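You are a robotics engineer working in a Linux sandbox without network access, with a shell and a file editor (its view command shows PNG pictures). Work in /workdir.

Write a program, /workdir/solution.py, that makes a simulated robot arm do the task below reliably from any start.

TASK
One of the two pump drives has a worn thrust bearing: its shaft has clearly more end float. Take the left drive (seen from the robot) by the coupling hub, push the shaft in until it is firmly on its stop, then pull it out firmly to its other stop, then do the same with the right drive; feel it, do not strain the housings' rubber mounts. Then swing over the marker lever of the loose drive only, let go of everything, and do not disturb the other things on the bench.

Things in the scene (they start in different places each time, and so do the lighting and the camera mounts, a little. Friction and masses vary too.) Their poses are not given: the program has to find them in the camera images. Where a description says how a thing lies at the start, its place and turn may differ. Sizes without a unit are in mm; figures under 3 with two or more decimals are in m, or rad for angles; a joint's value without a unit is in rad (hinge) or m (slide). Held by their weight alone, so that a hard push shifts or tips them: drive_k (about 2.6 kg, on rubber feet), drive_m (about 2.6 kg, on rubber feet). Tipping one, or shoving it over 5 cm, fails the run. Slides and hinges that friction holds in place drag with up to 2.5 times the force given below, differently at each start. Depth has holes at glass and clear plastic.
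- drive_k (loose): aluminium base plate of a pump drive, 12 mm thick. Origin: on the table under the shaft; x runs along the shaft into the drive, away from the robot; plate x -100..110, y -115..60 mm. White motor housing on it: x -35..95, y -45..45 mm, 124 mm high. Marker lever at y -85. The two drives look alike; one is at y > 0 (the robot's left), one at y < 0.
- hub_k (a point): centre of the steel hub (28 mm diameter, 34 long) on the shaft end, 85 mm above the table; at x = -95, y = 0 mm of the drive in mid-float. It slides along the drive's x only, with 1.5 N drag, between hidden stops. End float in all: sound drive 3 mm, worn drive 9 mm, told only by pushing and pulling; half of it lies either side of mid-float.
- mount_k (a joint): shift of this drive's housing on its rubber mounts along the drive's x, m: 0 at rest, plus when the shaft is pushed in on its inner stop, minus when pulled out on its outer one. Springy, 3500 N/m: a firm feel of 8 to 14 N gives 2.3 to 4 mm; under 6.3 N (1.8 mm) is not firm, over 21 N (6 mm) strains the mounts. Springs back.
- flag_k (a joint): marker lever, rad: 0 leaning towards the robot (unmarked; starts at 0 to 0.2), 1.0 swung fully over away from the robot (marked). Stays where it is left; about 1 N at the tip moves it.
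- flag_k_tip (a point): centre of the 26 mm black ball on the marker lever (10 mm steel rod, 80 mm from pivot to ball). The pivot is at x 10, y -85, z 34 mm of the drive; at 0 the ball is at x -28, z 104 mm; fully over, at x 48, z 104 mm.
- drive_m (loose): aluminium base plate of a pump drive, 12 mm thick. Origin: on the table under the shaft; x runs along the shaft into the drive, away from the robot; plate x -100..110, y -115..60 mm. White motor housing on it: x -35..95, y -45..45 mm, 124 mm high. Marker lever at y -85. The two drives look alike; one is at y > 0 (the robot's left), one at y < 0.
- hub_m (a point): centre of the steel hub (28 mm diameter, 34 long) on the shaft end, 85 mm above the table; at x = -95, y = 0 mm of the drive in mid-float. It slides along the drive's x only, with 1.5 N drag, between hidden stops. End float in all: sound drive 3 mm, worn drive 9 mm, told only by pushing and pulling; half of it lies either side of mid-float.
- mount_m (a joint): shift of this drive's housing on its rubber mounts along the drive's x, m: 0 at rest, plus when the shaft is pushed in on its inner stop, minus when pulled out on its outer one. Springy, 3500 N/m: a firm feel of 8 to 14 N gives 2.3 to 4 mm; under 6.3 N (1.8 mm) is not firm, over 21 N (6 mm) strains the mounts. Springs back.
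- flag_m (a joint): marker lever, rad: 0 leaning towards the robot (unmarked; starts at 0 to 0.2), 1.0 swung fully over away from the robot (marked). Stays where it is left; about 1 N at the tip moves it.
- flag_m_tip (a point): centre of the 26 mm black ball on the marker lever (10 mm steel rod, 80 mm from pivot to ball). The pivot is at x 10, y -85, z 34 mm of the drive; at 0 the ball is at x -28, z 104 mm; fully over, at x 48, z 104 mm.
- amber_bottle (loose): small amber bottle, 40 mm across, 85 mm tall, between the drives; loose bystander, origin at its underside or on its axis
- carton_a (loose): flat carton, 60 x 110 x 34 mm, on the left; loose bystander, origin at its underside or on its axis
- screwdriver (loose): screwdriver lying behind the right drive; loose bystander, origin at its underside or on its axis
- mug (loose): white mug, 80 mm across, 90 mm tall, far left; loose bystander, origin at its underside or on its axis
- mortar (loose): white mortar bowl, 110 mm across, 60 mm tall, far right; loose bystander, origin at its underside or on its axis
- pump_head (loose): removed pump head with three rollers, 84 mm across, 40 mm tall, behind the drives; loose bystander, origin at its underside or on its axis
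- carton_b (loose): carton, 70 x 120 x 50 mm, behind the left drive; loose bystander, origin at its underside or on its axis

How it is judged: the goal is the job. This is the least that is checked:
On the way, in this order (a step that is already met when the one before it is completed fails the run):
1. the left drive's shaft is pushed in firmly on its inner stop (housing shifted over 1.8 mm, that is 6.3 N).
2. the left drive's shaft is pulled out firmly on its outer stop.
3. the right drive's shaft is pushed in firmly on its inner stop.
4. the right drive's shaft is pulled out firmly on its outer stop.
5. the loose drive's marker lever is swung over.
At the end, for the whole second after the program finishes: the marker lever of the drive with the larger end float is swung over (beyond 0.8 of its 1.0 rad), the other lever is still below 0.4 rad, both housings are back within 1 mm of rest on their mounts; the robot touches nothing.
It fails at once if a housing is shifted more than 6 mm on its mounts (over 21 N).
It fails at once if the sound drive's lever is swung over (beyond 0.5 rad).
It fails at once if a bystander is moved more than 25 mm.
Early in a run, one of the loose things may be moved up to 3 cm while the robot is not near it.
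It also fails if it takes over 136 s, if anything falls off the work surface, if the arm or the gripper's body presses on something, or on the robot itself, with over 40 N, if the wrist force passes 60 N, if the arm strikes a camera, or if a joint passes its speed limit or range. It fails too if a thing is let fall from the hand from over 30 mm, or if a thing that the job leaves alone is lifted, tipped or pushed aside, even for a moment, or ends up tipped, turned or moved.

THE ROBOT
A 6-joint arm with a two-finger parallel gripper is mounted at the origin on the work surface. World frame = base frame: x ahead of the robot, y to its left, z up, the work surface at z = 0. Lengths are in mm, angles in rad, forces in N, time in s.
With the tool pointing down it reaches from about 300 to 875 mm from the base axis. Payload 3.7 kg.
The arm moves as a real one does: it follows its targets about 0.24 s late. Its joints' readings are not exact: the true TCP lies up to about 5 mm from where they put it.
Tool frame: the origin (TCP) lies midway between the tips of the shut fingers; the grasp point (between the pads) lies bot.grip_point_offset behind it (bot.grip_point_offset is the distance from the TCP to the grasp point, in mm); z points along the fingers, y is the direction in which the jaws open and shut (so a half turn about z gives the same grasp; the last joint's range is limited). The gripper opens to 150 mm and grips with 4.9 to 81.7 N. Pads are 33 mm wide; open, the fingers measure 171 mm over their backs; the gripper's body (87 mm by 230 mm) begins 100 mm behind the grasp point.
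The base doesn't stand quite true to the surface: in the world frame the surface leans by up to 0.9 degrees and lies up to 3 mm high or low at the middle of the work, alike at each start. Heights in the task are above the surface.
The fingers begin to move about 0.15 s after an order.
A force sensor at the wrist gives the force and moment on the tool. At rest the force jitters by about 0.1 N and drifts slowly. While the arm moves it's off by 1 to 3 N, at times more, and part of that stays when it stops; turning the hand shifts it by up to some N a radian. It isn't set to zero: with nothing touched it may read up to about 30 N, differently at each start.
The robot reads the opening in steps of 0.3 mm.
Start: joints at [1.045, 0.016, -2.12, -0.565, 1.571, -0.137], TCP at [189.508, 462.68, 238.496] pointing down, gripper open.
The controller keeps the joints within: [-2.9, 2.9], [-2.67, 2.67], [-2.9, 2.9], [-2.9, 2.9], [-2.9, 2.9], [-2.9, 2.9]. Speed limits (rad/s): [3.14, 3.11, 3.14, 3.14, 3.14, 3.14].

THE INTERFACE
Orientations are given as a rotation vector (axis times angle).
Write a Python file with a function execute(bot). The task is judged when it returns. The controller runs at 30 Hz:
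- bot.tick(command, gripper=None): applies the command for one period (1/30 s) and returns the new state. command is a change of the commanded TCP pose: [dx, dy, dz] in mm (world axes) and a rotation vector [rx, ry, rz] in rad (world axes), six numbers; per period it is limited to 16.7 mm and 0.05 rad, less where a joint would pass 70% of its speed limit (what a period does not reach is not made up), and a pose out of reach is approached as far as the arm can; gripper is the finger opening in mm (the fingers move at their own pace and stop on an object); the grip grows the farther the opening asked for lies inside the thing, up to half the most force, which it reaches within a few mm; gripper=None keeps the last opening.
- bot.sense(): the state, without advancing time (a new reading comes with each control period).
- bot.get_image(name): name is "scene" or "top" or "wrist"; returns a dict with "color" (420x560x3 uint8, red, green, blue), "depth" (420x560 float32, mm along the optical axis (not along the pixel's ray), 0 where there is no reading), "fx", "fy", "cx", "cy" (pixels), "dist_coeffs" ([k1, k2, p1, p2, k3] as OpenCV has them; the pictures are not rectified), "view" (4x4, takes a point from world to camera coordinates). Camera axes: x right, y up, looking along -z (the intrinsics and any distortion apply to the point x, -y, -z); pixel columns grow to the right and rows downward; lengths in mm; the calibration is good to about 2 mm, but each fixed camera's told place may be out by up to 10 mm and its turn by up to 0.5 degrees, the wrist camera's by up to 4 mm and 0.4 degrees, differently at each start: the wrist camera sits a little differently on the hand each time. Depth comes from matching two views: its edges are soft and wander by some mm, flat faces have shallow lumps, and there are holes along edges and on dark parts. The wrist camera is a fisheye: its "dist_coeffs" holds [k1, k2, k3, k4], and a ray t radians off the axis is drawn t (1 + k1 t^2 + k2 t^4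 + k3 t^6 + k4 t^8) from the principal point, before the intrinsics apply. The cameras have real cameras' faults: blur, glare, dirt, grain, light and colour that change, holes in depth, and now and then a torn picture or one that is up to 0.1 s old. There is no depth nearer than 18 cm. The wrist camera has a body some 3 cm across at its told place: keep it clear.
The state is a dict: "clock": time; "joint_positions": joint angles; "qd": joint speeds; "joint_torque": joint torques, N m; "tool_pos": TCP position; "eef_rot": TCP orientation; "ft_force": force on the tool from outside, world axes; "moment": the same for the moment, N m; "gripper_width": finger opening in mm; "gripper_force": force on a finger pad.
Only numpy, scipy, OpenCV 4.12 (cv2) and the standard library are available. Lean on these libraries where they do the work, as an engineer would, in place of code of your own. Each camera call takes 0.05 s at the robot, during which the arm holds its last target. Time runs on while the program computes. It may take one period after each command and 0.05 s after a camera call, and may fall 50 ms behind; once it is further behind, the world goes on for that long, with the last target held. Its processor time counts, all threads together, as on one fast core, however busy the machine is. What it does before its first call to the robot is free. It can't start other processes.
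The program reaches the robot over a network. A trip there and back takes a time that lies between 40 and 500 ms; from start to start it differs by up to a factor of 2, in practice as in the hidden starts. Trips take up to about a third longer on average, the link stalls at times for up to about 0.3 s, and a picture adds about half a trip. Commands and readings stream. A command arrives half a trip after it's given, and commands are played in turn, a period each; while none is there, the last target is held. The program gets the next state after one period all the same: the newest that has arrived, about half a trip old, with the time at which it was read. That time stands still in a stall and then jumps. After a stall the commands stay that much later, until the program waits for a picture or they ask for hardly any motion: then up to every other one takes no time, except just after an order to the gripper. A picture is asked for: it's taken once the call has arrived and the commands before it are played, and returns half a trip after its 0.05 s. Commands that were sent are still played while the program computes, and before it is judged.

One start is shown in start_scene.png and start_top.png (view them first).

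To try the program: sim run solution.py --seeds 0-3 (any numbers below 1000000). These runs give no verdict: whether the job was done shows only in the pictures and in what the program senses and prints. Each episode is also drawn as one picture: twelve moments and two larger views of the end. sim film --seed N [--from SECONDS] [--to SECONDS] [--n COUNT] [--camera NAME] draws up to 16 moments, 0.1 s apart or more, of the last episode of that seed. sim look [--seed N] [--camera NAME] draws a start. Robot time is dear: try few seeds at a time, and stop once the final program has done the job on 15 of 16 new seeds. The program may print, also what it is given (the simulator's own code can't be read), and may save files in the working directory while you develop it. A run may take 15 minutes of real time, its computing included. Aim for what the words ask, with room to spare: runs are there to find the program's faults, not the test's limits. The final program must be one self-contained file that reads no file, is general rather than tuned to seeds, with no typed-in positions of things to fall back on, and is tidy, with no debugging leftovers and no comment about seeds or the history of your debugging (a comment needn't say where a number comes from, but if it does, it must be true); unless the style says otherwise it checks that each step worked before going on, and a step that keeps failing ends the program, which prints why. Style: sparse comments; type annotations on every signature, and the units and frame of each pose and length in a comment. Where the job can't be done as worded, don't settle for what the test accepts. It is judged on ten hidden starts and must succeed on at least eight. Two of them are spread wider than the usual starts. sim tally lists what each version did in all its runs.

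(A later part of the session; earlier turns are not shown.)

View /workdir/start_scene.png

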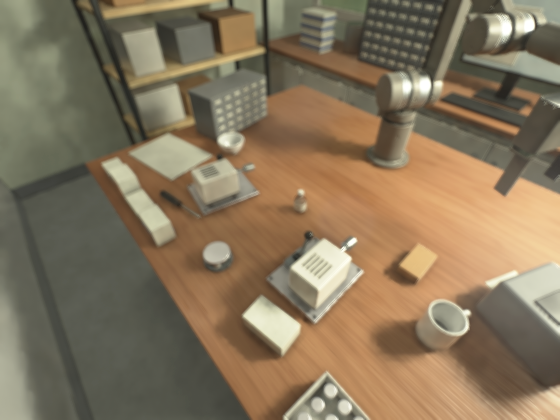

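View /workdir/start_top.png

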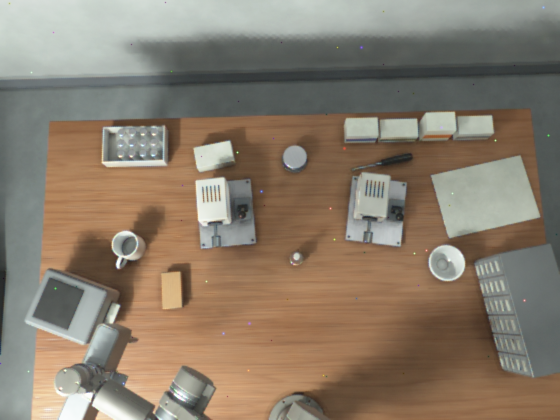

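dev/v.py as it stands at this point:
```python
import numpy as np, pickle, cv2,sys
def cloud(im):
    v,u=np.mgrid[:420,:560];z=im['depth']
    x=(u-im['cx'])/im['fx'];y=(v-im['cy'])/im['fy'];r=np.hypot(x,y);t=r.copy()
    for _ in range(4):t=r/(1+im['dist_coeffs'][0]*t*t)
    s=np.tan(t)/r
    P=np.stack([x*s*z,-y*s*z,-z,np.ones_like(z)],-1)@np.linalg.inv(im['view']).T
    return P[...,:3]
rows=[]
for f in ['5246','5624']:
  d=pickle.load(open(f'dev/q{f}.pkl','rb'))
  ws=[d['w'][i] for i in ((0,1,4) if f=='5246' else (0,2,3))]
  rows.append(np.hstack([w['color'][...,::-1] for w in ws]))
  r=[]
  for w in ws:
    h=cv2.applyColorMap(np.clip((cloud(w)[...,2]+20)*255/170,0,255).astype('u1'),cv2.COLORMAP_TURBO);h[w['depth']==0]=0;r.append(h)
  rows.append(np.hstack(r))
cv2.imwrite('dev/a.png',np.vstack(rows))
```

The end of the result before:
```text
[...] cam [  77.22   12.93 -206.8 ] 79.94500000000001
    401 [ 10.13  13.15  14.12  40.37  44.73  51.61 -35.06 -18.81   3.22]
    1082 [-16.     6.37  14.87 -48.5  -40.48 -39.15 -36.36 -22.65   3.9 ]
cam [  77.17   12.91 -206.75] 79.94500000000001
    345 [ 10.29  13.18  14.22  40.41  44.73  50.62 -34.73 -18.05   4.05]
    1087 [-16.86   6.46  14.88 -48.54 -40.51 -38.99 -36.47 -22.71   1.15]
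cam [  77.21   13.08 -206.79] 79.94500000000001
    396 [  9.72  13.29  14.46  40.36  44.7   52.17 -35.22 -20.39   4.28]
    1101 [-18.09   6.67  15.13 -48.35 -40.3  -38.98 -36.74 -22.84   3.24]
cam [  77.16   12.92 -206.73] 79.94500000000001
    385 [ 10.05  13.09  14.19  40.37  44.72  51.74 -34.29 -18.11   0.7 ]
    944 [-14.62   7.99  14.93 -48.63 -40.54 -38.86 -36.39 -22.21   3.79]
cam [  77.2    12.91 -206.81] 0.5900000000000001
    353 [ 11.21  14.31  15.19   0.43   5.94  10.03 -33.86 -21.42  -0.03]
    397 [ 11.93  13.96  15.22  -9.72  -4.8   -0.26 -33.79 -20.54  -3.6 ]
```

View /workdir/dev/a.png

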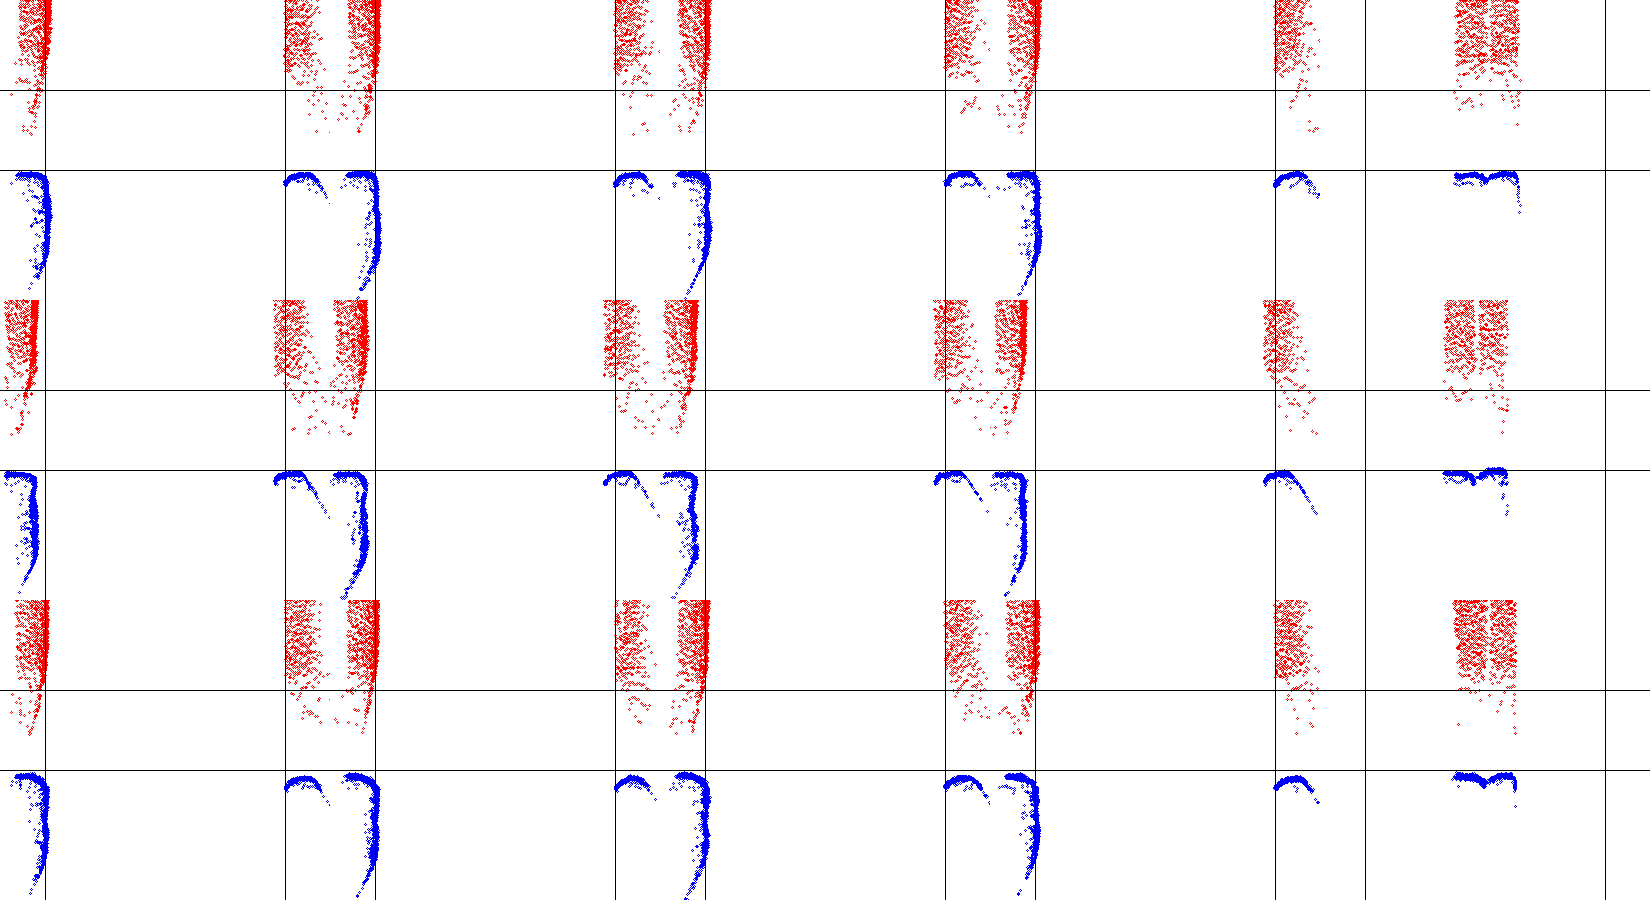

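```bash
cd /workdir; cat > solution.py <<'E'
"""Feel the end float of two pump drives and swing over the marker lever of the loose one.

Lengths are in mm, angles in rad, forces in N. Frames: world (robot base), tool, and drive
(origin on the table under the shaft, x along the shaft into the drive, z up).
"""
from dataclasses import dataclass
from typing import Any, Callable

import cv2
import numpy as np
from scipy.optimize import least_squares
from scipy.spatial.transform import Rotation

RATE = 30  # control periods per second

# Drive geometry: mm, drive frame.
HOUSING_X = 30.0  # centre of the housing
HOUSING_HALF = np.array([65.0, 45.0])
HOUSING_TOP = 124.0
HUB = np.array([-95.0, 0.0, 85.0])
HUB_RADIUS, HUB_LENGTH = 14.0, 34.0
PIVOT = np.array([10.0, -85.0, 34.0])
LEVER_LENGTH, BALL_RADIUS, ROD_RADIUS = 80.0, 13.0, 5.0
LEVER_UPRIGHT = 0.5  # lever angle at which it stands vertical, rad

# TCP places: mm, drive frame.
LOOK_FROM = np.array([-65.0, 0.0, 210.0])
CLEAR_Z = 165.0
GRASP_Z = 71.0
SWING_Z = 94.0

FINGER_FRONT = 15.5  # the fingers' front face, mm along the tool's x
OPEN = 60.0  # finger opening around the hub, mm
MOUNT_STIFFNESS = 3.5  # N/mm
FIRM = 11.5  # N
FLOAT_GAP = 3.0  # least difference in end float that tells the drives apart, mm
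TRIES = 3


class StepFailed(Exception):
    """A step of the job did not work; the message says why."""


@dataclass
class Drive:
    origin: np.ndarray  # x, y in mm, world
    yaw: float  # of the drive's x about the world's z, rad
    table: np.ndarray  # table plane z = a x + b y + c as (a, b, c), mm, world

    def axes(self) -> np.ndarray:
        """Columns are the drive's axes in the world."""
        return Rotation.from_euler("z", self.yaw).as_matrix()

    def to_world(self, point: Any) -> np.ndarray:
        """A point in mm, drive frame, to mm, world."""
        world = self.axes() @ np.asarray(point, float) + np.r_[self.origin, 0.0]
        world[2] += self.table @ np.r_[world[:2], 1.0]
        return world

    def to_local(self, levelled: np.ndarray) -> np.ndarray:
        """Points (world x, y and height over the table, mm) to mm, drive frame."""
        return (levelled - np.r_[self.origin, 0.0]) @ self.axes()


@dataclass
class View:
    drive: Drive
    hub: np.ndarray | None  # centre of the hub, mm, drive frame
    lever: float | None  # rad


# ---------------------------------------------------------------- perception

def point_cloud(image: dict, fisheye: bool) -> np.ndarray:
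    """The picture's depth readings as points in mm, world."""
    rows, cols = np.nonzero(image["depth"] > 0)
    if len(rows) < 5000:
        raise StepFailed("the picture has hardly any depth")
    pixels = np.stack([cols, rows], axis=1).astype(float)[:, None]
    intrinsics = np.array([[image["fx"], 0, image["cx"]], [0, image["fy"], image["cy"]], [0, 0, 1]])
    undistort = cv2.fisheye.undistortPoints if fisheye else cv2.undistortPoints
    rays = undistort(pixels, intrinsics, np.asarray(image["dist_coeffs"], float))[:, 0]
    points = np.c_[rays[:, 0], -rays[:, 1], -np.ones(len(rays))] * image["depth"][rows, cols, None]
    camera = np.linalg.inv(image["view"])
    return points @ camera[:3, :3].T + camera[:3, 3]


def level(points: np.ndarray) -> tuple[np.ndarray, np.ndarray]:
    """World points (mm) with z turned into height over the table, and the table's plane."""
    design = np.c_[points[:, :2], np.ones(len(points))]
    some, z = design[::9], points[::9, 2]
    plane = np.zeros(3)
    for band in (30.0, 12.0, 6.0, 4.0, 4.0):
        near = np.abs(z - some @ plane) < band
        if near.sum() < 300:
            raise StepFailed("the table is not seen")
        plane = np.linalg.lstsq(some[near], z[near], rcond=None)[0]
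    return np.c_[points[:, :2], points[:, 2] - design @ plane], plane


def housing_distance(xy: np.ndarray, corner: float = 8.0) -> np.ndarray:
    """Signed distance (mm) from points (mm, drive frame) to the housing's outline."""
    out = np.abs(xy - [HOUSING_X, 0.0]) - HOUSING_HALF + corner
    return np.linalg.norm(np.maximum(out, 0), axis=-1) + np.minimum(out.max(axis=-1), 0) - corner


def match_drive(levelled: np.ndarray, table: np.ndarray, low: Any, high: Any) -> Drive:
    """Best match of a free-standing housing whose origin lies in low..high (x, y in mm, world)."""
    cell, reach = 4.0, 32
    corner = np.asarray(low, float) - cell * reach
    shape = ((np.asarray(high) - low) / cell).astype(int) + 2 * reach + 1
    index = np.rint((levelled[:, :2] - corner) / cell).astype(int)
    inside = ((index >= 0) & (index < shape)).all(axis=1)
    flat, height = np.ravel_multi_index(index[inside].T, shape), levelled[inside, 2]
    vote = np.where(np.abs(height - HOUSING_TOP) < 18, 1.0, -1.0)
    count = np.bincount(flat, minlength=shape.prod())
    votes = (np.bincount(flat, vote, shape.prod()) / np.maximum(count, 1)).reshape(shape)
    grid = np.moveaxis(np.mgrid[-reach:reach + 1, -reach:reach + 1], 0, -1) * cell
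    best_score, best = -np.inf, None
    for yaw in np.radians(np.arange(-48, 49, 3)):
        distance = housing_distance(grid @ Rotation.from_euler("z", yaw).as_matrix()[:2, :2])
        top, ring = distance < 0, (distance > 2) & (distance < 22)
        kernel = (top / top.sum() - ring / ring.sum()).astype(np.float32) / 2
        scores = cv2.matchTemplate(votes.astype(np.float32), kernel, cv2.TM_CCORR)
        _, score, _, (col, row) = cv2.minMaxLoc(scores)
        if score > best_score:
            best_score, best = score, Drive(low + cell * np.array([row, col]), yaw, table)
    if best_score < 0.45:
        raise StepFailed(f"no drive housing is seen (best match {best_score:.2f})")
    return best


def refine_drive(levelled: np.ndarray, rough: Drive) -> Drive:
    """Fit the housing's outline to the convex hull of its top face."""
    top = levelled[np.abs(levelled[:, 2] - HOUSING_TOP + 2) < 8]
    top = top[housing_distance(rough.to_local(top)[:, :2]) < 10]
    local = rough.to_local(top)
    top = top[(local[:, 0] > -38) | (np.abs(local[:, 1]) > 25)]  # without the bearing flange
    if len(top) < 2000:
        raise StepFailed("too little of the housing's top is seen")
    hull = cv2.convexHull(top[:, :2].astype(np.float32))[:, 0].astype(float)
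    hull = np.vstack([hull, hull[:1]])
    along = np.r_[0, np.cumsum(np.linalg.norm(np.diff(hull, axis=0), axis=1))]
    at = np.arange(0, along[-1], 2.0)
    outline = np.c_[np.interp(at, along, hull[:, 0]), np.interp(at, along, hull[:, 1]), 0 * at]

    def misfit(p: np.ndarray) -> np.ndarray:
        return housing_distance(Drive(p[:2], p[2], rough.table).to_local(outline)[:, :2]) - p[3]

    fit = least_squares(misfit, np.r_[rough.origin, rough.yaw, 0.0], loss="soft_l1",
                        x_scale=[1, 1, 0.02, 1])
    if np.percentile(np.abs(fit.fun), 80) > 2.5 or abs(fit.x[3]) > 4:
        raise StepFailed("the housing's outline does not fit")
    return Drive(fit.x[:2], fit.x[2], rough.table)


def find_hub(local: np.ndarray) -> np.ndarray | None:
    """Centre of the hub (mm, drive frame) from points in mm, drive frame."""
    offset = local - HUB
    points = local[(np.abs(offset[:, 0]) < 30) & (np.abs(offset[:, 1]) < 22)
                   & (offset[:, 2] > 0) & (offset[:, 2] < 22)]
    middle = points[np.abs(points[:, 0] - HUB[0]) < 10]
    if len(middle) < 60:
        return None
    fit = least_squares(lambda c: np.linalg.norm(middle[:, 1:] - c, axis=1) - HUB_RADIUS,
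                        HUB[1:], loss="soft_l1")
    hub = np.r_[np.percentile(points[:, 0], 2) + HUB_LENGTH / 2, fit.x]
    return hub if (np.abs(hub - HUB) < [10, 5, 6]).all() else None


def lever_direction(angle: float) -> np.ndarray:
    """Unit vector from the pivot to the ball, drive frame."""
    return np.array([np.sin(angle - LEVER_UPRIGHT), 0.0, np.cos(angle - LEVER_UPRIGHT)])


def find_lever(local: np.ndarray) -> float | None:
    """The lever's angle from points in mm, drive frame."""
    offset = local - PIVOT
    offset = offset[(np.abs(offset[:, 0]) < 65) & (np.abs(offset[:, 1]) < 18)
                    & (offset[:, 2] > 30) & (offset[:, 2] < 105)]
    angles, support = np.arange(-0.15, 1.15, 0.01), []
    for angle in angles:
        rod = lever_direction(angle)
        to_ball = np.linalg.norm(offset - LEVER_LENGTH * rod, axis=1) - BALL_RADIUS
        to_rod = np.linalg.norm(offset - np.outer(np.minimum(offset @ rod, LEVER_LENGTH), rod),
                                axis=1) - ROD_RADIUS
        support.append(np.exp(-(np.minimum(to_ball, to_rod) / 3) ** 2).sum())
    return float(angles[np.argmax(support)]) if max(support) > 40 else None


def camera_error(tool_points: np.ndarray, opening: float) -> np.ndarray:
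    """How far off the wrist camera sees the fingers; points, opening and result in mm, tool frame."""
    x, y, z = tool_points.T
    fronts = []
    for side in (1, -1):
        finger = tool_points[(z > -32) & (z < -10) & (x > 0) & (x < 30)
                             & (np.abs(side * y - opening / 2 - 5) < 15)]
        if len(finger) < 40:
            raise StepFailed("the fingers are not seen")
        front = np.percentile(finger[:, 0], 80)
        face = finger[finger[:, 0] > front - 2]
        fronts.append([front - FINGER_FRONT, np.percentile(face[:, 1], [8, 92]).mean(), 0.0])
    return np.mean(fronts, axis=0)


# ---------------------------------------------------------------- motion

class Arm:
    """Keeps the commanded TCP pose (mm, world) beside the newest, delayed, reading."""

    def __init__(self, bot: Any) -> None:
        self.bot = bot
        self.states = [bot.sense()]
        self.target = np.array(self.state["tool_pos"], float)
        self.turn = Rotation.from_rotvec(self.state["eef_rot"])
        self.zero = np.array(self.state["ft_force"], float)

    @property
    def state(self) -> dict:
        return self.states[-1]

    def tick(self, step: Any = (0, 0, 0), spin: Any = (0, 0, 0), opening: float | None = None) -> None:
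        """One period; step (mm) and spin (rotation vector) are in world axes, opening in mm."""
        state = self.bot.tick(np.r_[step, spin].astype(float), opening)
        self.target = self.target + step
        self.turn = Rotation.from_rotvec(spin) * self.turn
        if state["clock"] > self.state["clock"]:
            self.states.append(state)

    def recent(self, key: str, count: int) -> np.ndarray:
        return np.array([state[key] for state in self.states[-count:]])

    def position(self, count: int = 3) -> np.ndarray:
        """Mean of the last TCP readings, mm, world."""
        return self.recent("tool_pos", count).mean(axis=0)

    def force(self, count: int = 3) -> np.ndarray:
        """Mean force on the tool since the last tare, world axes."""
        return self.recent("ft_force", count).mean(axis=0) - self.zero

    def wait_for(self, done: Callable[[], bool], seconds: float, what: str) -> None:
        for _ in range(int(seconds * RATE)):
            self.tick()
            if done():
                return
        raise StepFailed(f"gave up waiting for {what}")

    def settle(self) -> None:
        """Wait until the arm stands still at its target."""
        def still() -> bool:
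            track = self.recent("tool_pos", 8)
            return (np.linalg.norm(track[:4].mean(axis=0) - track[-4:].mean(axis=0)) < 0.2
                    and np.linalg.norm(track[-1] - self.target) < 2.5)
        self.wait_for(still, 4.0, "the arm to reach its target")

    def tare(self) -> None:
        """At rest and touching nothing: zero the force, and align the target with the reading."""
        for _ in range(10):
            self.tick()
        self.zero = self.recent("ft_force", 8).mean(axis=0)
        self.target = self.position(8)

    def move(self, goal: np.ndarray, yaw: float | None = None, speed: float = 300.0,
             opening: float | None = None, guard: float = np.inf) -> None:
        """Go straight to goal (mm, world), pointing down; back off on a force over guard."""
        start, spin = self.target, np.zeros(3)
        if yaw is not None:
            spin = (Rotation.from_euler("xz", [np.pi, yaw]) * self.turn.inv()).as_rotvec()
        seconds = 0.3 + 1.5 * max(np.linalg.norm(goal - start) / speed, np.linalg.norm(spin) / 0.9)
        t = np.linspace(0, 1, int(seconds * RATE) + 1)
        for share in np.diff(3 * t ** 2 - 2 * t ** 3):
            self.tick(share * (goal - start), share * spin, opening)
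            if np.linalg.norm(self.force()) > guard:
                self.move(start)
                raise StepFailed("the hand met something on its way")

    def rise(self, drive: Drive, height: float) -> None:
        """Go straight up to a height (mm) over the table."""
        z = drive.to_world([0, 0, height])[2]
        if z > self.target[2] + 5:
            self.move(np.r_[self.target[:2], z], speed=200.0)

    def set_opening(self, opening: float) -> None:
        """Move the fingers, free of the hub, to an opening in mm."""
        self.tick(opening=opening)
        self.wait_for(lambda: abs(self.state["gripper_width"] - opening) < 1.5, 4.0, "the fingers")


# ---------------------------------------------------------------- the job

def retry(what: str, step: Callable[[int], Any]) -> Any:
    for attempt in range(TRIES):
        try:
            return step(attempt)
        except StepFailed as failure:
            print(f"{what}, try {attempt + 1}: {failure}")
    raise StepFailed(f"{what} failed {TRIES} times")


def survey(bot: Any) -> dict[str, Drive]:
    """Rough poses of both drives from the top camera."""
    points = point_cloud(bot.get_image("top"), fisheye=False)
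    levelled, table = level(points[(points[:, 0] > 100) & (points[:, 0] < 950)])
    return {"left": match_drive(levelled, table, (300, 0), (850, 520)),
            "right": match_drive(levelled, table, (300, -520), (850, 0))}


def snapshot(arm: Arm, near: Drive) -> View:
    image = arm.bot.get_image("wrist")
    points = point_cloud(image, fisheye=True)
    tool = Rotation.from_rotvec(arm.state["eef_rot"]).as_matrix()
    points -= tool @ camera_error((points - arm.position()) @ tool, arm.state["gripper_width"])
    levelled, table = level(points)
    drive = refine_drive(levelled, match_drive(levelled, table, near.origin - 70, near.origin + 70))
    local = drive.to_local(levelled)
    return View(drive, find_hub(local), find_lever(local))


def inspect(arm: Arm, drive: Drive, need: str) -> View:
    """Look at a drive from above until two pictures agree and show the needed hub or lever."""
    shifts = [(0, 0, 0), (-20, -25, 15), (-10, 25, 25)]  # mm, drive frame: other views, other glare

    def look(attempt: int) -> View:
        nonlocal drive
        arm.rise(drive, CLEAR_Z)
        arm.move(drive.to_world(LOOK_FROM + shifts[attempt]), drive.yaw, opening=OPEN)
        arm.settle()
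        first = snapshot(arm, drive)
        drive = first.drive
        second = snapshot(arm, drive)
        drive = second.drive
        if (np.linalg.norm(first.drive.to_world(HUB) - drive.to_world(HUB)) > 3
                or abs(first.drive.yaw - drive.yaw) > 0.03):
            raise StepFailed("two pictures disagree")
        if getattr(second, need) is None:
            raise StepFailed(f"the {need} is not seen")
        return second

    return retry("looking at the drive", look)


def side_relief(arm: Arm, axis: np.ndarray) -> np.ndarray:
    """One period's step (mm, world) that gives way to forces across the shaft."""
    force = arm.force()
    across = force - (force @ axis) * axis
    return np.clip(0.02 * across, -0.3, 0.3) / RATE


def grasp_hub(arm: Arm, view: View) -> None:
    drive, (x, y, _) = view.drive, view.hub
    arm.move(drive.to_world([x, y, 118.0]), drive.yaw, speed=200.0)
    arm.move(drive.to_world([x, y, GRASP_Z]), speed=50.0, opening=44.0, guard=12.0)
    arm.settle()
    arm.tare()
    axis = drive.axes()[:, 0]
    for opening in np.linspace(36.0, 20.0, 45):
        arm.tick(side_relief(arm, axis), opening=opening)
    arm.wait_for(lambda: arm.recent("gripper_force", 8).min() > 20, 3.0, "the grip")
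    if abs(arm.state["gripper_width"] - 2 * HUB_RADIUS) > 4:
        raise StepFailed(f"the fingers shut to {arm.state['gripper_width']:.1f} mm, not on the hub")


def feel_stop(arm: Arm, direction: np.ndarray) -> float:
    """Press the shaft firmly along a world direction; the TCP's place (mm along it) at the bare stop.

    The target never leads a reading by more than the mounts need to make up the missing force,
    so the force cannot overshoot however late the readings are.
    """
    start, firm = arm.position() @ direction, 0
    for _ in range(16 * RATE):
        place, push = arm.position() @ direction, -arm.force() @ direction
        goal = place + (FIRM - push) / MOUNT_STIFFNESS
        step = np.clip(0.3 * (goal - arm.target @ direction), -0.4, 0.25)
        arm.tick(step * direction + side_relief(arm, direction))
        firm = firm + 1 if push > FIRM - 2 else 0
        if firm >= RATE // 2:
            return arm.position(8) @ direction + arm.force(8) @ direction / MOUNT_STIFFNESS
        if place - start > 24:
            break
    raise StepFailed("the shaft found no firm stop")


def measure_float(arm: Arm, drives: dict[str, Drive], side: str) -> float:
    """Push and pull one drive's shaft; its end float in mm."""
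    view = inspect(arm, drives[side], "hub")
    drives[side] = view.drive
    axis = view.drive.axes()[:, 0]
    try:
        grasp_hub(arm, view)
        inner = feel_stop(arm, axis)
        outer = -feel_stop(arm, -axis)
        arm.move(arm.target + axis * (outer + 1.0 - arm.target @ axis), speed=15.0)
        arm.settle()
    finally:
        arm.set_opening(OPEN)
        arm.rise(view.drive, CLEAR_Z)
    end_float = inner - outer
    if not 0.5 < end_float < 14:
        raise StepFailed(f"an end float of {end_float:.1f} mm is not credible")
    print(f"{side} drive: end float {end_float:.1f} mm")
    return end_float


def find_loose(arm: Arm, drives: dict[str, Drive]) -> str:
    floats = {side: retry(f"feeling the {side} drive", lambda _: measure_float(arm, drives, side))
              for side in ("left", "right")}
    if abs(floats["left"] - floats["right"]) < FLOAT_GAP:
        raise StepFailed("the two end floats are too alike to mark either drive")
    return max(floats, key=floats.get)


def swing_lever(arm: Arm, drive: Drive, beyond: float) -> None:
    """Push the ball over with the shut fingers' front face, to `beyond` mm past its expected stop."""
    def behind_ball(angle: float, gap: float, z: float = SWING_Z) -> np.ndarray:
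        """TCP (mm, world) with the fingers a gap (mm) short of the ball."""
        x, y, _ = PIVOT + LEVER_LENGTH * lever_direction(angle)
        return drive.to_world([x - BALL_RADIUS - FINGER_FRONT - gap, y, z])

    axis = drive.axes()[:, 0]
    arm.move(behind_ball(0.0, 12.0, 140.0), drive.yaw, speed=200.0, opening=2.0)
    arm.set_opening(2.0)
    arm.tare_force = None
    arm.move(behind_ball(0.0, 12.0), speed=60.0, guard=12.0)
    arm.settle()
    arm.tare()
    arm.move(behind_ball(1.0, 7.0), speed=45.0, guard=10.0)
    arm.settle()
    end = behind_ball(1.0, -beyond) @ axis
    for _ in range(6 * RATE):
        place = arm.position() @ axis
        if -arm.force() @ axis > 4.5 or place > end - 0.5:
            break
        arm.tick(axis * np.clip(min(place + 1.5, end) - arm.target @ axis, 0.0, 0.15))
    arm.move(behind_ball(1.0, 15.0), speed=80.0)


def mark(arm: Arm, drive: Drive) -> None:
    view = inspect(arm, drive, "lever")

    def swing(attempt: int) -> None:
        nonlocal view
        swing_lever(arm, view.drive, 1.0 + 3.0 * attempt)
        view = inspect(arm, view.drive, "lever")
        if view.lever < 0.9:
            raise StepFailed(f"the lever stands at {view.lever:.2f} rad")

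    retry("swinging the lever", swing)
    print(f"lever swung over to {view.lever:.2f} rad")


def execute(bot: Any) -> None:
    arm = Arm(bot)
    try:
        drives = retry("finding the drives", lambda _: survey(bot))
        loose = retry("telling the drives apart", lambda _: find_loose(arm, drives))
        print(f"the {loose} drive is the loose one")
        mark(arm, drives[loose])
    except StepFailed as failure:
        print(f"stopped: {failure}")
E
sed -i '/tare_force/d' solution.py
cat > dev/off.py <<'E'
import sys,pickle,time,numpy as np
sys.path.insert(0,'.');import solution as S
from scipy.spatial.transform import Rotation as R
np.set_printoptions(precision=2,suppress=True,linewidth=150)
for f in ['5246','6062','5624']:
  d=pickle.load(open(f'dev/q{f}.pkl','rb'));L=d['log']
  class B:
    def get_image(s,n):return s.im
  b=B();b.im=d['top'];t=time.time();D=S.survey(b);print([(x.origin,np.degrees(x.yaw)) for x in D.values()],time.time()-t)
  for w,i,sd in zip(d['w'],[109,180,345,416,-1],['left']*2+['right']*3):
    class A:
      bot=b;state=L[i]
      def position(s):return L[i]['tool_pos']
    b.im=w;t=time.time()
    Rt=R.from_rotvec(L[i]['eef_rot']).as_matrix()
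    try:
      print(S.camera_error((S.point_cloud(w,True)-L[i]['tool_pos'])@Rt,L[i]['gripper_width']),end=' ')
      v=S.snapshot(A(),D[sd]);print(v.drive.origin,np.degrees(v.drive.yaw).round(2),v.hub,v.hub is not None and v.drive.to_world(v.hub),v.lever,round(time.time()-t,2))
    except S.StepFailed as e:print(e)
E
python3 dev/off.py
```

```text
[(array([504., 292.]), np.float64(-21.0)), (array([520., -56.]), np.float64(18.0))] 0.5271921157836914
[-0.46  0.52  0.  ] [498.09 309.03] -13.72 [-90.03   0.23  84.13] [410.68 330.61  82.52] 1.3877787807814457e-16 0.34
[-0.27  0.58  0.  ] the housing's outline does not fit
[-0.16  0.65  0.  ] [512.19 -44.35] 6.48 [-90.69  -0.4   84.67] [422.13 -54.98  83.81] 0.1700000000000003 0.27
[-0.36  0.65  0.  ] the housing's outline does not fit
[-0.26  0.42  0.  ] [511.66 -44.78] 6.76 [-90.22   0.24  84.71] [422.04 -55.16  83.89] 0.1700000000000003 0.29
[(array([576., 188.]), np.float64(6.000000000000001)), (array([ 444., -236.]), np.float64(-6.000000000000001))] 0.23455548286437988
[-0.13 -3.2   0.  ] [581.61 169.17] 5.0 [-85.44  -0.56  85.22] [496.54 161.17  81.45] 0.040000000000000174 0.27
[-0.08 -3.16  0.  ] the housing's outline does not fit
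[-0.02 -3.04  0.  ] [ 443.8 -272.5] -0.04 None False 0.1700000000000003 0.27
[-0.2  -3.39  0.  ] the housing's outline does not fit
[ 0.88 -2.33  0.  ] [ 440.36 -272.2 ] 0.04 [-89.44   0.01  84.8 ] [ 350.92 -272.26   80.35] 0.1900000000000003 0.26
[(array([532., 296.]), np.float64(-9.0)), (array([ 472., -264.]), np.float64(-6.000000000000001))] 0.1864023208618164
[-1.48  0.11  0.  ] [525.24 287.31] -12.33 [-93.    -0.86  85.29] [434.2  306.32  78.74] 0.030000000000000165 0.24
[-1.51  0.24  0.  ] the housing's outline does not fit
[-1.18  0.57  0.  ] [ 474.73 -233.95] -13.23 [-92.41   0.05  85.43] [ 384.78 -212.76   79.06] 0.09000000000000022 0.25
[-1.59  0.36  0.  ] the housing's outline does not fit
[-0.79  0.03  0.  ] [ 475.11 -235.41] -13.05 [-92.91   1.13  84.82] [ 384.86 -213.34   78.58] 0.09000000000000022 0.27
```

```bash
cd /workdir; cat > dev/ov.py <<'E'
import sys,pickle,time,numpy as np,cv2
sys.path.insert(0,'.');import solution as S
from scipy.spatial.transform import Rotation as R
rows=[]
for f in ['5246','6062','5624']:
  d=pickle.load(open(f'dev/q{f}.pkl','rb'));L=d['log']
  class B:
    def get_image(s,n):return s.im
  b=B();b.im=d['top'];D=S.survey(b);r=[]
  for k,sd in((0,'left'),(2,'right'),(4,'right')):
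    lv,tb=S.level(S.point_cloud(d['w'][k],True));n=D[sd]
    dr=S.refine_drive(lv,S.match_drive(lv,tb,n.origin-70,n.origin+70));p=dr.to_local(lv);p=p[np.argsort(p[:,2])]
    im=np.zeros((520,480,3),'u1');c=cv2.applyColorMap(np.clip((p[:,2]+20)*255/170,0,255).astype('u1'),cv2.COLORMAP_TURBO)[:,0]
    px=lambda x,y:(int(180-2*y),int(240-2*x))
    for q,cc in zip(p,c):
      if q[2]>6 and q[2]<150:cv2.circle(im,px(*q[:2]),1,cc.tolist(),-1)
    for a in[(-35,-45,95,45),(-112,-14,-78,14),(-100,-115,110,60)]:cv2.rectangle(im,px(*a[:2]),px(*a[2:]),(255,255,255))
    r.append(im)
  rows.append(np.hstack(r))
cv2.imwrite('dev/a.png',np.vstack(rows))
E
python3 dev/ov.py
```

View /workdir/dev/a.png

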